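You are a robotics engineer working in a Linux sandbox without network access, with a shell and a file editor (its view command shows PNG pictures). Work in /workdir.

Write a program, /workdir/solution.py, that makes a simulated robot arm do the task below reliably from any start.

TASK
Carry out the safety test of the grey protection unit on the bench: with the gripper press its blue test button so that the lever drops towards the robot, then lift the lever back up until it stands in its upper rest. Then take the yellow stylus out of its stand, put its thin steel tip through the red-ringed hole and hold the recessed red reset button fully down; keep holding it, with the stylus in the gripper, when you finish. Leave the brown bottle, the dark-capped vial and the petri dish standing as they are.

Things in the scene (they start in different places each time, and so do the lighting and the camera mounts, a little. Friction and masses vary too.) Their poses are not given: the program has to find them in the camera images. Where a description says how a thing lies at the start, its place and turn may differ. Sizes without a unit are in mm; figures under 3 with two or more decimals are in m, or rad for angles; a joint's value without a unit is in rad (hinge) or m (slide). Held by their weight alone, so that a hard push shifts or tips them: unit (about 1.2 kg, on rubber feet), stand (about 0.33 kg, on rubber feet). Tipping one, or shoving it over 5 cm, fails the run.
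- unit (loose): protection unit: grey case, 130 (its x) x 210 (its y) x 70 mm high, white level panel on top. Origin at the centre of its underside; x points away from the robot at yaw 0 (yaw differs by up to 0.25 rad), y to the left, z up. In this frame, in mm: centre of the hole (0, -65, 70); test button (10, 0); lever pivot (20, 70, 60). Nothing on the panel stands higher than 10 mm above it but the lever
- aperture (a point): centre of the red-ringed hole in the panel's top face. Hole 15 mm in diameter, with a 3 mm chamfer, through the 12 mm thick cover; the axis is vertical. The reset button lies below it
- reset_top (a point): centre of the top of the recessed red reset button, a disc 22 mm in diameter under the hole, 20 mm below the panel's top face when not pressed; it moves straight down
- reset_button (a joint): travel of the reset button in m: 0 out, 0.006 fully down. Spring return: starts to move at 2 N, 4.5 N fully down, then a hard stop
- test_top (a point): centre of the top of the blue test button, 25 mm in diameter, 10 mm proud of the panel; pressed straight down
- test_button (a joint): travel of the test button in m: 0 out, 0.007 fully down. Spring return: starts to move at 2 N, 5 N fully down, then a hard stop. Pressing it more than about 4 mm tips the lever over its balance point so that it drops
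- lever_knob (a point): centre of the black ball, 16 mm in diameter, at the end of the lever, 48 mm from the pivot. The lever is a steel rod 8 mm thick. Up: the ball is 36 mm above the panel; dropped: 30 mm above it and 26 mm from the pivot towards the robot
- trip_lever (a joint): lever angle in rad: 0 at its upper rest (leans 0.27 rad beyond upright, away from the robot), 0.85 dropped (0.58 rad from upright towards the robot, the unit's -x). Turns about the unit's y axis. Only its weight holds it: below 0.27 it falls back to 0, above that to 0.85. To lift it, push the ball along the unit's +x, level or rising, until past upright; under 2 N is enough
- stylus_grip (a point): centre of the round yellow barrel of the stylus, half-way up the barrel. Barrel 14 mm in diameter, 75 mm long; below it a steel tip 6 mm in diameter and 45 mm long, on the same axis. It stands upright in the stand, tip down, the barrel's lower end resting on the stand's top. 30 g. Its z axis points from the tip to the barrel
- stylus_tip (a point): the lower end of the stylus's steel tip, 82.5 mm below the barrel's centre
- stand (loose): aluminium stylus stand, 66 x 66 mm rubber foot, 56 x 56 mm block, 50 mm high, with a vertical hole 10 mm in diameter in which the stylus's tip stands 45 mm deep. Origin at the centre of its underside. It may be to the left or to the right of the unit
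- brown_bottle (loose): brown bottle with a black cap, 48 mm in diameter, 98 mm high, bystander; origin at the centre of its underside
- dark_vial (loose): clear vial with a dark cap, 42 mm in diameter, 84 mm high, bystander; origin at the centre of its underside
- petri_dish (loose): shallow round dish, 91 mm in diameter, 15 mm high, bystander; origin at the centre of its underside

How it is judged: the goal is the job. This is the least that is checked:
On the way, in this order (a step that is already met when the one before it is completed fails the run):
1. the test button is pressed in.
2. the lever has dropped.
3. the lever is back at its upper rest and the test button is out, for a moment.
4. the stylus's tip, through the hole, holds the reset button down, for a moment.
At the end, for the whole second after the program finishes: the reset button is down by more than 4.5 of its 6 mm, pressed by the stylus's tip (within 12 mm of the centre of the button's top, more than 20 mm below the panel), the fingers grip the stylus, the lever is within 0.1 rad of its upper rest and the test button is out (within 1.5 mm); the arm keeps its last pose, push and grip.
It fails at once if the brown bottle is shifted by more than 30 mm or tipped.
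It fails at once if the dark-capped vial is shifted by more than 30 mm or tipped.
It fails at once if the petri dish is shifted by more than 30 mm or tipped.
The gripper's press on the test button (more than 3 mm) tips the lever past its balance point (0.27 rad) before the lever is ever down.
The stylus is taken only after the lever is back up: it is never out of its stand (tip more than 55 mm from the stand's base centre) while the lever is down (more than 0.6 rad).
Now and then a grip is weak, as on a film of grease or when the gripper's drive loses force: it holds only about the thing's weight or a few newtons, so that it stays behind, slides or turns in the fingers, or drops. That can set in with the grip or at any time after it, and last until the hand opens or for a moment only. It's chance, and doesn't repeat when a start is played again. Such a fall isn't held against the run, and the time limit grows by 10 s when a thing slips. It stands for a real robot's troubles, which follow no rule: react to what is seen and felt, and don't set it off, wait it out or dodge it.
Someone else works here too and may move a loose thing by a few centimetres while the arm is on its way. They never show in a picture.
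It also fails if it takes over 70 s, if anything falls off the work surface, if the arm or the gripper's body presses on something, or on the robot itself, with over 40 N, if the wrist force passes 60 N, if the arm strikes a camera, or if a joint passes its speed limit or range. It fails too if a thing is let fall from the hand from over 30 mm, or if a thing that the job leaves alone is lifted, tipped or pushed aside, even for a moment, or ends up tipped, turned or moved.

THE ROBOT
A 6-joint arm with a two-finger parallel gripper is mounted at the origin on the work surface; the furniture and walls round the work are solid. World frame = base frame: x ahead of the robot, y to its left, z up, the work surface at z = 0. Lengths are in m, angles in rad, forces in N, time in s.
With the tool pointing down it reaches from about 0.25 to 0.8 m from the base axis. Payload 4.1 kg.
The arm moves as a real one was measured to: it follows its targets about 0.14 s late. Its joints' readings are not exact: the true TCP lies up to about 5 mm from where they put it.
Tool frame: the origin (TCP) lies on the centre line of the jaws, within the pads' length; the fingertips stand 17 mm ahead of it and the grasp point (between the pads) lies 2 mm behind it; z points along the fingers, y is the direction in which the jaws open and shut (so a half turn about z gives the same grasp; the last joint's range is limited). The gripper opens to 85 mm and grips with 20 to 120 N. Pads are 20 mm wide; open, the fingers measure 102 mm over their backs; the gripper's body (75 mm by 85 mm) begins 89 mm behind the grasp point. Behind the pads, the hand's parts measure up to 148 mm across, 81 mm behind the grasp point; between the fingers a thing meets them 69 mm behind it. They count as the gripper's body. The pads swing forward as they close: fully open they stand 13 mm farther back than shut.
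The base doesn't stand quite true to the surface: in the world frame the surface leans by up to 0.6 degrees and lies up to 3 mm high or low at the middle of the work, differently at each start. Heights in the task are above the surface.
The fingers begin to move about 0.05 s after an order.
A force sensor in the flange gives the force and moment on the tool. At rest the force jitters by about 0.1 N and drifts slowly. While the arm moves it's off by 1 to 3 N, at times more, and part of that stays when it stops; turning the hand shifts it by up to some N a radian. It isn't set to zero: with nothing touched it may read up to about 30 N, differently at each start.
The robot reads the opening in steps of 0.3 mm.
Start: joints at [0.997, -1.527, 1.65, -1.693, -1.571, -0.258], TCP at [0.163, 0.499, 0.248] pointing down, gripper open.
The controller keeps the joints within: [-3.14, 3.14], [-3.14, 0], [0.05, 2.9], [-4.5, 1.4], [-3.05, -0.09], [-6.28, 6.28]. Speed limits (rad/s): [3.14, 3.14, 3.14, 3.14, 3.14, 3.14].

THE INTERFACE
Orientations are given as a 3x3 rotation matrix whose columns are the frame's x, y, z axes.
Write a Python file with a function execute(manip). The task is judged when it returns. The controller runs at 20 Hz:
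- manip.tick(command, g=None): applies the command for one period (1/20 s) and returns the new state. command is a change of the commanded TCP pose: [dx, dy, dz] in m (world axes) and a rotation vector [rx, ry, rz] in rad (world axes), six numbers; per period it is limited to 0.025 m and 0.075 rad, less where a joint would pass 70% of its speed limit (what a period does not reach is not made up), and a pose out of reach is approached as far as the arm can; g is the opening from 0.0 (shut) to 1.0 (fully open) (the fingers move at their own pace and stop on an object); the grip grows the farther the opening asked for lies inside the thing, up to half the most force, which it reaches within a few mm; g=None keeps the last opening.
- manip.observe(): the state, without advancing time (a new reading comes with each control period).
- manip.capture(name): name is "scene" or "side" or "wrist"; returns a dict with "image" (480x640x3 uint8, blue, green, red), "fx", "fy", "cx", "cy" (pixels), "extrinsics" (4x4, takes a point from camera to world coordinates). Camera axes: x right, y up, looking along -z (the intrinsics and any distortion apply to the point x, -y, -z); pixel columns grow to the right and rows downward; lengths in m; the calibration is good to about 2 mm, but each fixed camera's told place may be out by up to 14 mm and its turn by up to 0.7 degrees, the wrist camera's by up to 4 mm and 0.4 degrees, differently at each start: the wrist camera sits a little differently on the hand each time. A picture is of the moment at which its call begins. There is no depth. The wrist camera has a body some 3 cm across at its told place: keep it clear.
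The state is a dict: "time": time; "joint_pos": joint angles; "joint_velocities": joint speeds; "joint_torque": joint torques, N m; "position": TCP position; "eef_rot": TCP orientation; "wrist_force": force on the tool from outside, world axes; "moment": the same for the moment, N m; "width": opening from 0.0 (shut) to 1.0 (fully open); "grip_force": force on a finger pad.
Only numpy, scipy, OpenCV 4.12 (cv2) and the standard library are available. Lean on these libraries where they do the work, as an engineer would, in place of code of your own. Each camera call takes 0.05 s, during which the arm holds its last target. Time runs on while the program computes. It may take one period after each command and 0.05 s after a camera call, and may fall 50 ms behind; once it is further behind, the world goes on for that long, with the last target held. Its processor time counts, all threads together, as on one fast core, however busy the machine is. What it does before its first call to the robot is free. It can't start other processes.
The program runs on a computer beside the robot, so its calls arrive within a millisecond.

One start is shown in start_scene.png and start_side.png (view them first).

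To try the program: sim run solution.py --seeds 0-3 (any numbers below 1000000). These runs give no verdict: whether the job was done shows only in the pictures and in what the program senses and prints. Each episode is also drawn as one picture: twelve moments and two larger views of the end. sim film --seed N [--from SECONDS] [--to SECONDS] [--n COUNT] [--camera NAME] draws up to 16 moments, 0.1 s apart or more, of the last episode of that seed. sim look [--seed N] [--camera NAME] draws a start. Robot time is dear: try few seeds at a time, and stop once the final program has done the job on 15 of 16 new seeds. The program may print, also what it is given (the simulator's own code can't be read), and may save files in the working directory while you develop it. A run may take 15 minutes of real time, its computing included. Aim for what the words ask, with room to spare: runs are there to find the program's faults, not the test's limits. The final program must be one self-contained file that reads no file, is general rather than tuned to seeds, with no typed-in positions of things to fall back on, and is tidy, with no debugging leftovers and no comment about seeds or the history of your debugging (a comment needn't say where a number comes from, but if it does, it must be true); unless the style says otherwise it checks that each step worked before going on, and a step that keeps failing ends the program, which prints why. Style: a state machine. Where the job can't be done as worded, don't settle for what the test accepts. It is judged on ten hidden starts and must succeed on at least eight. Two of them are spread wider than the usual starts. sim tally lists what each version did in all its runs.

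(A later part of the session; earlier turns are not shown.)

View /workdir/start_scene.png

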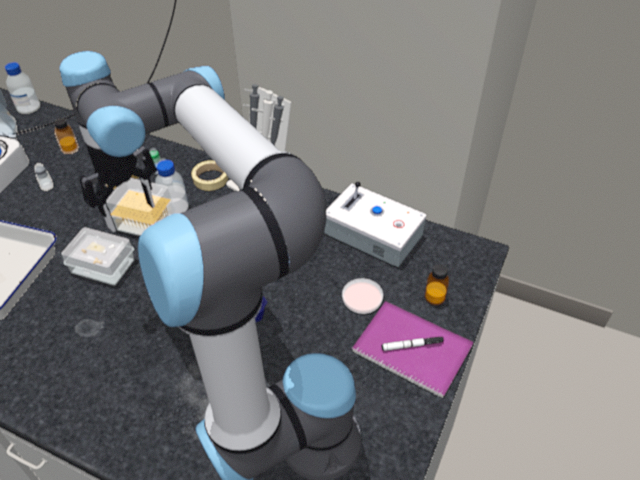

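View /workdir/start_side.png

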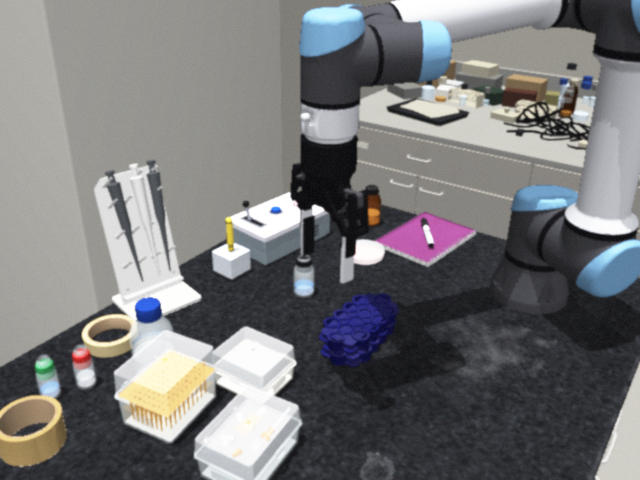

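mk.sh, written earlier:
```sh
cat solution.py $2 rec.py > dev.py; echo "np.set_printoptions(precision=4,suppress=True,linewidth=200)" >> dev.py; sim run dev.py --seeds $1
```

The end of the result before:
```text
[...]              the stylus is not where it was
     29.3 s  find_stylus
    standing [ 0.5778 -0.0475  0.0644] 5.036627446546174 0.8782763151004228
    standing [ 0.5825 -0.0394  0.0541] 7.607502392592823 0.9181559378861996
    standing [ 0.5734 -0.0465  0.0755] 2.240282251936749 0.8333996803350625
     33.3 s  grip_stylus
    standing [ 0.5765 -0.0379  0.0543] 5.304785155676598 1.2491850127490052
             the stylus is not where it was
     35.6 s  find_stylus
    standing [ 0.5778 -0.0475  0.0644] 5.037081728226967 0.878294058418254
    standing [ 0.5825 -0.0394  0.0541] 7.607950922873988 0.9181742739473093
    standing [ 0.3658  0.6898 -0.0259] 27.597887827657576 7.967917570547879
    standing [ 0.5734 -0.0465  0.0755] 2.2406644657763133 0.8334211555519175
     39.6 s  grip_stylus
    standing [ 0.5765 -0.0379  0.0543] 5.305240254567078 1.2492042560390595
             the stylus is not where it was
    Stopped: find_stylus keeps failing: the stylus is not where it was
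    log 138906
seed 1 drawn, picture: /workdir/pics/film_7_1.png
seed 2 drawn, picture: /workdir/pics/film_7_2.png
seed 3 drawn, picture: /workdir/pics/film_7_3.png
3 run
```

```bash
cd /workdir; cat > a.py <<'E'
import pickle,cv2,numpy as np
from solution import *
out=[]
for f,i in (('138787',-4),('138787',-1),('138906',-1),('138906',-2),('138857',-7),('138857',-6),('138857',-5),('138857',-1)):
    c=pickle.load(open(f'd/s_{f}.pkl','rb'))[i]; v=View(c,np.zeros(6)); h=max(v.hulls('yellow',5),key=cv2.contourArea)
    x,y=np.clip(h.mean(0).astype(int)-60,0,[520,360]); im=cv2.resize(c['image'][y:y+120,x:x+120],None,fx=4,fy=4,interpolation=0)
    cv2.polylines(im,[((h-[x,y])*4+2).astype(np.int32)],True,(0,0,255),1); out.append(im)
cv2.imwrite('m.png',np.vstack([np.hstack(out[:4]),np.hstack(out[4:])]))
t=pickle.load(open('d/t_138857.pkl','rb'))
for c,g,s in t[-70::2]: print(round(s['time'],2),s['position'].round(4),s['wrist_force'].round(1))
c=pickle.load(open(f'd/s_138787.pkl','rb'))[0];cv2.imwrite('m1.png',c['image']); v=View(c,np.zeros(6)); print([v.discs(k,m[2]) for k,m in zip(MARK_RADII,MARKS)])
E
python3 a.py
```

View /workdir/m.png

View /workdir/m1.png

```text
31.9 [0.5358 0.0082 0.1487] [ -1.3  -0.6 -10. ]
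32.0 [0.5359 0.0081 0.1476] [ -1.5  -0.7 -10. ]
32.1 [0.5359 0.0082 0.1462] [ -1.5  -0.9 -10.1]
32.2 [0.5359 0.0081 0.1443] [ -1.4  -0.3 -10. ]
32.3 [0.5359 0.0082 0.1419] [-0.9 -0.4 -9.8]
32.4 [0.5359 0.0081 0.1392] [ -1.3  -0.8 -10.1]
32.5 [0.5359 0.0081 0.1364] [-1.8 -1.  -9.7]
32.6 [0.5359 0.0082 0.1337] [-1.3 -1.1 -9.9]
32.7 [0.5359 0.0082 0.1313] [-1.5 -0.7 -9.9]
32.8 [0.5359 0.0081 0.1293] [-1.2 -0.9 -9.8]
32.9 [0.5359 0.0082 0.1281] [ -1.5  -0.7 -10.3]
33.0 [0.5358 0.0082 0.1274] [-1.1 -0.7 -9.8]
33.1 [0.5359 0.0081 0.1272] [-1.6 -0.7 -9.8]
33.2 [0.5359 0.0081 0.1272] [-1.2 -0.6 -9.6]
33.3 [0.5359 0.0081 0.1271] [-1.1 -0.7 -9.7]
33.4 [0.5359 0.0081 0.1266] [-1.4 -0.7 -9.8]
33.5 [0.5359 0.0081 0.1258] [-1.5 -0.7 -9.6]
33.6 [0.5359 0.0081 0.1251] [-1.4 -0.5 -9.6]
33.7 [0.5359 0.0081 0.1242] [-1.5 -0.8 -9.6]
33.8 [0.5359 0.0081 0.1235] [-1.1 -0.7 -9.5]
33.9 [0.5359 0.0082 0.1227] [-1.5 -1.  -9.8]
34.0 [0.5359 0.0081 0.1218] [-1.3 -1.1 -9.9]
34.1 [0.5359 0.0081 0.121 ] [-0.8 -0.4 -9.7]
34.2 [0.5359 0.0082 0.1202] [-1.  -0.8 -9.9]
34.3 [0.5359 0.0082 0.1195] [-0.9 -0.8 -9.8]
34.4 [0.5359 0.0082 0.1187] [-1.2 -0.5 -9.8]
34.5 [0.5359 0.0081 0.1178] [ -1.   -0.7 -10.1]
34.6 [0.5359 0.0081 0.117 ] [-1.4 -0.6 -9.9]
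34.7 [0.5359 0.0081 0.1163] [-1.7 -0.5 -8.4]
34.8 [0.5359 0.0081 0.1156] [-1.5 -0.8 -7.6]
34.9 [0.536  0.0081 0.1148] [-2.2 -0.8 -7.5]
35.0 [0.536  0.0081 0.114 ] [-2.5 -0.5 -6.7]
35.1 [0.536  0.0081 0.1133] [-2.  -0.6 -6.8]
35.2 [0.536  0.0081 0.1125] [-2.2 -0.2 -6.4]
35.3 [0.536  0.0082 0.1117] [-2.1 -0.2 -6.2]
[[array([0.49227214, 0.08014217, 0.076     ])], [], [], [array([0.54272628, 0.02678441, 0.071     ])]]
```

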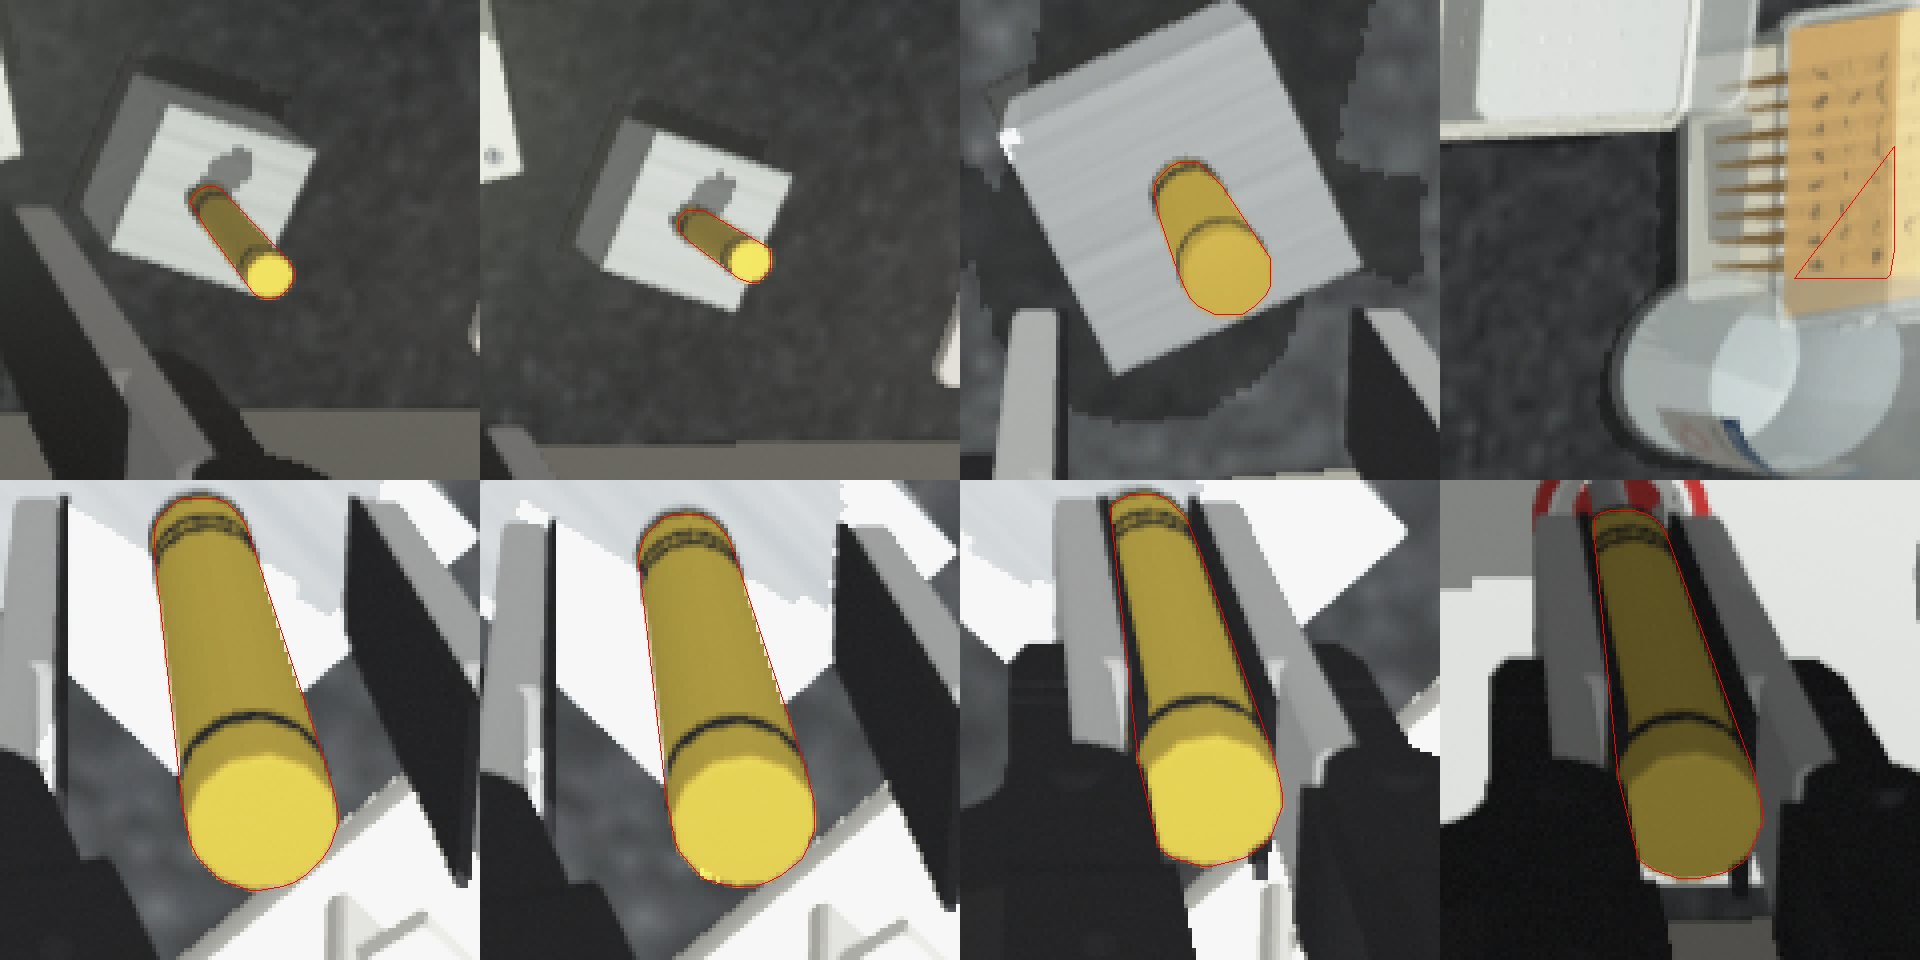

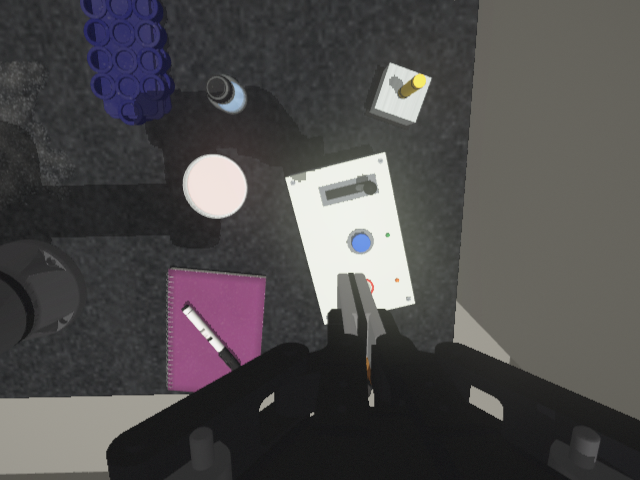

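```bash
cd /workdir; cat > a.py <<'E'
import pickle,cv2,numpy as np
import solution as S
from solution import *
np.set_printoptions(precision=2,suppress=True,linewidth=200)
for f,idx,mount in (('136566',[11,12,13,14],[-0.0012,0.004,0.001,-0.0046,-0.002,-0.0034]),('138787',[-4,-3,-2,-1],[ 0.0034,0.0043,0.001,-0.0062,0.0006,-0.0057]),('138906',[-5,-4,-3,-2,-1],[ 0.0007,0.0013,-0.0012,-0.0016,0.0004,-0.0075]),('138857',[-9,-8,-7,-6],[ 0.0012,0.0049,0.002,-0.0045,0.0073,-0.0029])):
    sh=pickle.load(open(f'd/s_{f}.pkl','rb')); vs=[]
    for i in idx:
        v=View(sh[i],np.array(mount)); o=v.barrel_outlines()
        if f=='138906' and i==-3 or not o: continue
        if v.at_height(outline_middle(o[0]),.087)[1]>.5: continue
        vs.append((v,o[0]))
    def e(x):
        S.BARREL_RADIUS=x[5]; S.BARREL_HALF=x[6]
        return np.concatenate([outline_errors(v,o,x[:3],normalised(np.r_[x[3:5],-1]))+x[7] for v,o in vs])
    r=least_squares(e,np.r_[vs[0][0].at_height(outline_middle(vs[0][1]),.087),0,0,.007,.0375,0],x_scale='jac')
    print(f,len(vs),r.x[:3]*1e3,np.degrees(r.x[3:5]),r.x[5:7]*1e3,r.x[7],np.abs(r.fun).max())
c=pickle.load(open(f'd/s_138787.pkl','rb'))[0]; print(cv2.cvtColor(c['image'],cv2.COLOR_BGR2HSV)[232:238,385:391].transpose(2,0,1))
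E
python3 a.py
```

```text
136566 4 [420.69 312.86  91.55] [0.1  0.19] [ 6.96 36.53] -0.08136986355295436 1.1292793903802656
138787 3 [547.91 264.93  88.7 ] [0.18 3.2 ] [10.22 36.21] -2.4100302084842213 0.8697606731286371
138906 3 [568.36 -40.68  86.6 ] [ 3.79 -0.8 ] [ 6.31 35.08] 0.9349513308172102 1.393458572592561
138857 4 [528.9  333.91  87.83] [-0.36 -0.04] [ 7.1  35.48] -0.369843563031408 1.1918345492321563
[[[ 35  44  45  44  38  39]
  [ 42  56  62  62  49  39]
  [ 49  61  63  63  62  40]
  [ 54  62  63  63  64  40]
  [ 45  58  62  62  54  38]
  [ 35  40  50  51  39  39]]

 [[  6  14  18  20   9   7]
  [ 11  42  71  76  19   7]
  [ 26  72  98 102  70  10]
  [ 32  82 103 107  94  10]
  [ 14  50  86  74  28   9]
  [  6  14  24  19   7   7]]

 [[241 229 222 221 240 241]
  [235 178 162 164 227 240]
  [215 159 174 178 194 239]
  [197 164 186 189 190 239]
  [226 169 184 200 225 240]
  [241 221 224 230 240 241]]]
```

```bash
cd /workdir; cat > ed.py <<'E'
import re
s=open('solution.py').read()
def rep(a,b):
    global s
    assert s.count(a)==1,(s.count(a),a); s=s.replace(a,b)
def repdef(name,new):
    """replace a def (top-level or method) by new text"""
    global s
    m=re.search(r'^( *)def '+name+r'\(',s,re.M); ind=len(m.group(1))
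    e=re.search(r'\n+(?= {0,%d}[^ \n])'%ind,s[m.end():]); end=m.end()+e.start() if e else len(s)
    s=s[:m.start()]+new.strip('\n')+s[end:]
def save(): open('solution.py','w').write(s)
E
cat > e1.py <<'E'
from ed import *
rep("BARREL_RADIUS, BARREL_HALF, TIP_DISTANCE = 0.007, 0.0375, 0.0825\n","BARREL_RADIUS, TIP_DISTANCE = 0.007, 0.0825\nYELLOW_ENDS = (-0.0375, 0.0345)  # along that direction; the last 3 mm of the barrel look dark\n")
rep("np.r_[rim + BARREL_HALF * axis, rim - BARREL_HALF * axis]","np.concatenate([rim + end * axis for end in YELLOW_ENDS])")
rep("SHUT, AJAR = 0.0, 0.45","SHUT, AJAR, OPEN = 0.0, 0.45, 1.0")
rep("[(0.46, 0.12, 0.36), (0.46, -0.03, 0.36)","[(0.48, 0.10, 0.36), (0.46, -0.03, 0.36)")
rep("mask = sum(cv2.inRange(self.hsv, (a, 86, 40)",'saturation = 55 if colour == "green" else 86\n        mask = sum(cv2.inRange(self.hsv, (a, saturation, 40)')
rep("np.pi / 2, opening=SHUT, speed=0.45","np.pi / 2, opening=OPEN, speed=0.45")
rep('''((-0.03, -0.10, 0.22), np.pi / 2), (UNIT_VIEWPOINTS[0], np.pi),
                                ((0.015, 0.035, 0.17), np.pi)):
            self.arm.move(on_unit(self.unit, viewpoint), self.unit[3] + turn)''','''((-0.03, -0.10, 0.22), 0.5), ((-0.005, -0.08, 0.19), 0.75), ((0.010, -0.042, 0.17), 1.0)):
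            self.arm.move(on_unit(self.unit, viewpoint), self.unit[3] + turn * np.pi, opening=SHUT)''')
rep("hand turned two ways","hand turned three ways")
repdef('fit_standing','''
def fit_standing(view, height):
    """Centre and axis of the stylus if it is seen standing (it may lean a little) at about this height."""
    def pose(x):
        return x[:3], normalised(np.r_[x[3:], -1.0])

    def errors(x, outline):
        return np.r_[outline_errors(view, outline, *pose(x)), (x[2] - height) / 0.003, x[3:] / 0.1]

    for outline in view.barrel_outlines():
        guess = np.r_[view.at_height(outline_middle(outline), height), 0.0, 0.0]
        fit = least_squares(errors, guess, args=(outline,), method="lm", max_nfev=60)
        print('standing', fit.x, np.abs(fit.fun).max(), np.abs(fit.fun).mean()) #DEV
        if np.abs(fit.fun).mean() < 0.8 and abs(fit.x[2] - height) < 0.012 and np.hypot(*fit.x[3:]) < 0.16:
            return pose(fit.x)
    return None
''')
rep("1 / np.array([0.003, 0.0005, 0.02, 0.08])","1 / np.array([0.002, 0.002, 0.01, 0.08])")
rep("""        if np.abs(fit.fun[:len(CIRCLE)]).mean() < 2.0 and np.linalg.norm(fit.x[:3]) < 0.065:
            return fit.x
""","""        if np.abs(fit.fun[:len(CIRCLE)]).mean() < 2.0 and np.linalg.norm(fit.x[:3]) < 0.065:
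            return fit.x
""")
rep("""            self.standing = fit_standing(self.look(), self.unit[2] + STANDING_HEIGHT)
            if self.standing is not None:
""","""            seen = fit_standing(self.look(), self.unit[2] + STANDING_HEIGHT)
            if seen is not None:
                self.standing = seen[0]
""")
rep("fit_standing(self.look(), self.standing[2]) if","fit_standing(self.look(), self.unit[2] + STANDING_HEIGHT) if")
rep("shift, self.standing = np.linalg.norm(seen - self.standing), seen","centre, axis = seen\n                shift, self.standing = np.linalg.norm((centre - self.standing)[:2]), centre")
rep("self.arm.rise(seen[2] + 0.085","self.arm.rise(centre[2] + 0.085")
rep("@ self.arm.rot, 0.0]","@ self.arm.rot, np.arcsin(axis @ self.arm.rot[:, 0])]")
rep("bottomed - 0.006","bottomed - 0.010")
save()
E
python3 e1.py
cat > x1.py <<'E'

def execute(manip):
    j=Job(manip); j.run(); a=j.arm
    a.move(a.target+0.0055*UP,speed=.03); j.sight_held(); print('force',a.force)
    a.wait(1,0.3)
    for i in range(10):
        j.look(); a.wait(1); print(a.state['time'],a.state['width']*85,a.state['grip_force'])
E
bash mk.sh 1 x1.py;  bash mk.sh 3-5
```

```text
seed 1: ran (32.6 s)
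  peaks (forces smoothed over 0.04 s; joint_speed as a share of its limit): {'wrist_N': 15.54, 'joint_speed': 0.39}
  printed:
      0.0 s  find_unit
      2.2 s  calibrate_camera
    mount [ 0.001   0.0025  0.0006 -0.0014 -0.0065 -0.0059] [ 0.4855  0.0798 -0.0019  0.2311] 0.9711830123030722 [np.int64(4), np.int64(4), np.int64(4)]
      6.1 s  press_test_button
    ring [array([ 0.0002, -0.0006,  0.    ])]
    lever 222.72916666666666 69.625
    too_low -0.0005829953804299404
     11.3 s  lift_lever
    ring [array([0.0003, 0.0003, 0.    ])]
    lever 70.29166666666667 194.1875
     16.2 s  find_stylus
    standing [ 0.548   0.2671  0.085  -0.003   0.056 ] 0.5600897743438786 0.21427460923133587
     17.4 s  grip_stylus
    standing [0.548  0.2639 0.0842 0.0104 0.0697] 0.6970018552419638 0.23473484199650146
    standing [ 0.5481  0.2631  0.0843 -0.0001  0.0629] 0.6287841095666175 0.18345260608059116
    grip [ 0.0002 -0.0008 -0.008  -0.0274] 11.083840749414518 58.341924080159515
    held [-0.0026  0.0003 -0.0022  0.    ] 3.003251332386924 0.4925832744835142
     20.6 s  draw_stylus
    held [-0.0037  0.0006  0.0001  0.0102] 2.690671776774934 0.38419988858434634
     21.4 s  carry_stylus
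     24.4 s  aim_at_hole
    held [-0.0042  0.0007  0.001   0.0117] 3.6281000443128164 0.4216825877879504
    ring [array([-0.0001, -0.0001,  0.    ])]
     25.0 s  press_reset_button
    held [-0.0044  0.0009  0.0015  0.0143] 3.365661849001242 0.4731349589117904
    pressed None None 0.0005661699728472425
    held [-0.0046  0.001   0.0022  0.0152] 3.320621612810669 0.470154503359762
    force [-0.3553 -0.2966 -1.3605]
    30.4 24.24590163934426 0.0
    30.5 25.631381733021076 0.0
    30.6 25.631381733021076 0.0
    30.7 25.631381733021076 0.0
    30.8 25.631381733021076 0.0
    30.9 25.631381733021076 0.0
    31.0 25.631381733021076 0.0
    31.1 25.631381733021076 0.0
    31.2 25.631381733021076 0.0
    31.3 25.631381733021076 0.0
    log 139948
seed 1 drawn, picture: /workdir/pics/film_8_1.png
1 run
seed 3: ran (31.25 s)
  peaks (forces smoothed over 0.04 s; joint_speed as a share of its limit): {'wrist_N': 17.14, 'joint_speed': 0.39}; upsets: ['unit was moved 25 mm at 2.8 s']
  printed:
      0.0 s  find_unit
      2.2 s  calibrate_camera
    mount [ 0.0008  0.0008  0.0002  0.      0.0006 -0.0044] [ 0.4894  0.259  -0.0019  0.0004] 0.22990117626733308 [np.int64(4), np.int64(4), np.int64(4)]
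      6.0 s  press_test_button
    ring [array([ 0.0002, -0.0002,  0.    ])]
    lever 226.4375 43.145833333333336
    too_low -0.0011276360235385613
     11.4 s  lift_lever
    ring [array([ 0.0008, -0.0001,  0.    ])]
    lever 42.729166666666664 203.375
     16.3 s  find_stylus
    standing [ 0.5696 -0.0406  0.0843  0.0601 -0.0089] 0.6008474242337845 0.17684678812373858
     17.6 s  grip_stylus
    standing [ 0.5682 -0.0406  0.0842  0.0675 -0.0117] 0.6754579223046477 0.1821393655159135
    standing [ 0.568  -0.0405  0.0845  0.0607 -0.0121] 0.7301786721135954 0.22871655330278212
    grip [ 0.0001  0.0002 -0.0082 -0.0613] 11.083840749414518 58.39672465046533
    held [-0.0015  0.0016 -0.0047 -0.0505] 3.6702180499412975 0.5894850516295869
     20.8 s  draw_stylus
    held [-0.0021  0.0018 -0.0033 -0.0473] 3.4195275147492907 0.5712437660341989
     21.6 s  carry_stylus
     24.0 s  aim_at_hole
    held [-0.0026  0.0019 -0.0025 -0.0426] 3.328035410870825 0.5758431290481563
    ring [array([-0.0003,  0.0002,  0.    ])]
     24.6 s  press_reset_button
    held [-0.0022  0.002  -0.0025 -0.0409] 3.3082225928825437 0.6602793777345562
    pressed -0.007144928559475058 [-2.1893 -0.3607  8.7666] 0.0005475541316901074
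    Done: the stylus holds the reset button down.
    log 140272
seed 4: ran (31.5 s)
  peaks (forces smoothed over 0.04 s; joint_speed as a share of its limit): {'wrist_N': 19.03, 'joint_speed': 0.39}
  printed:
      0.0 s  find_unit
      2.2 s  calibrate_camera
    mount [-0.0013  0.0002  0.0001 -0.0015 -0.0058 -0.0039] [ 0.5216  0.0871 -0.0023 -0.1973] 0.6794844768021449 [np.int64(4), np.int64(4), np.int64(4)]
      6.0 s  press_test_button
    ring [array([ 0.0001, -0.0009,  0.    ])]
    lever 227.52083333333334 65.4375
    too_low 0.002864676460027679
     10.9 s  lift_lever
    ring [array([ 0.0008, -0.0001,  0.    ])]
    lever 60.583333333333336 204.77083333333334
     15.8 s  find_stylus
    standing [ 0.3934  0.4     0.0881 -0.0109 -0.006 ] 0.41344857633191623 0.161354625607265
     17.1 s  grip_stylus
    standing [ 0.3175  0.5807  0.0944 -0.0592  0.4211] 7.2259364884868065 2.943346800412226
    standing [ 0.3961  0.3971  0.0873 -0.0079  0.0051] 1.0161891109653425 0.2504727478338617
    standing [ 0.3963  0.3963  0.0877 -0.0132  0.0053] 0.6169677857026272 0.21026683066978663
    grip [ 0.0004 -0.0007 -0.0083  0.0055] 11.083840749414518 58.39576018508524
    held [-0.0027  0.0012 -0.0014  0.0336] 2.8807154964178494 0.642064455252761
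     20.8 s  draw_stylus
    held [-0.0038  0.0016  0.0012  0.0457] 2.4928211494565744 0.5350630017396937
     21.5 s  carry_stylus
     24.9 s  aim_at_hole
    held [-0.0042  0.0019  0.002   0.0476] 2.2318371386598415 0.4599542605112584
    ring [array([-0.0002, -0.0001,  0.    ])]
     25.6 s  press_reset_button
    held [-0.0043  0.0018  0.0021  0.0482] 2.2153364822117396 0.44413930149836384
    pressed None None 0.00012358488390885932
    Done: the stylus holds the reset button down.
    log 140294
seed 5: ran (32.35 s)
  peaks (forces smoothed over 0.04 s; joint_speed as a share of its limit): {'wrist_N': 15.57, 'joint_speed': 0.39}
  printed:
      0.0 s  find_unit
      2.2 s  calibrate_camera
    mount [-0.0004 -0.0014 -0.0003 -0.0026  0.0009 -0.0005] [ 0.4783  0.2571 -0.0044 -0.0973] 0.21254996080264732 [np.int64(4), np.int64(4), np.int64(4)]
      6.0 s  press_test_button
    ring [array([ 0.0001, -0.0004,  0.    ])]
    lever 238.33333333333334 45.375
    too_low 0.0023323717640055946
     10.8 s  lift_lever
    ring [array([ 0.0007, -0.0002,  0.    ])]
    lever 32.854166666666664 214.29166666666666
     15.7 s  find_stylus
    standing [ 0.4613 -0.12    0.0855 -0.0502  0.0241] 0.80179916382599 0.30908203318238325
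     17.1 s  grip_stylus
    standing [ 0.4598 -0.1209  0.0848 -0.0494  0.0368] 0.9261819145462482 0.24390003102826338
    standing [ 0.4595 -0.121   0.0841 -0.051   0.0345] 0.8750599660315288 0.24337668165281431
    grip [ 0.0003 -0.0002 -0.0072  0.0579] 11.083840749414518 58.40224447383662
    held [-0.0036  0.0023  0.002   0.0951] 4.15759503199871 1.1397087436583984
             the fingers missed the stylus
     20.4 s  release_in_stand
     21.4 s  grip_stylus
    standing [ 0.4597 -0.1204  0.0854 -0.0535  0.0184] 0.6022991603675791 0.18849664120833662
    standing [ 0.4596 -0.1204  0.084  -0.0541  0.0157] 0.7416143167594669 0.23352503421516121
    grip [ 0.0001 -0.0001 -0.0066  0.0563] 11.083840749414518 58.40316962124234
    held [-0.0033  0.002   0.0016  0.0917] 4.565046670368531 1.1522677068222849
             the fingers missed the stylus
     23.7 s  release_in_stand
     24.7 s  grip_stylus
    standing [ 0.4599 -0.1198  0.0852 -0.0548  0.014 ] 0.5483486237625077 0.19052168765663366
    standing [ 0.4597 -0.1198  0.0842 -0.0538  0.015 ] 0.7108637134679725 0.2392545780953242
    grip [ 0.0002 -0.0001 -0.0069  0.0558] 11.083840749414518 58.417985352402866
    held [-0.0031  0.002   0.0012  0.089 ] 4.5768564504529365 1.157971009657415
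             the fingers missed the stylus
     26.9 s  release_in_stand
     27.9 s  grip_stylus
    standing [ 0.46   -0.1191  0.0852 -0.0521  0.0106] 0.5314485770604449 0.21748897630848726
    standing [ 0.46   -0.1191  0.0837 -0.0556  0.0115] 0.9411098729301557 0.311021765312432
    grip [-0.0001 -0.0001 -0.0065  0.0566] 11.083840749414518 58.408116959344625
    held [-0.0039  0.0023  0.0026  0.0957] 4.279125137882772 1.1603990017728034
             the fingers missed the stylus
     30.1 s  release_in_stand
    Stopped: grip_stylus keeps failing: the fingers missed the stylus
    log 140299
seed 3 drawn, picture: /workdir/pics/film_11_3.png
seed 4 drawn, picture: /workdir/pics/film_11_4.png
seed 5 drawn, picture: /workdir/pics/film_11_5.png
3 run
```

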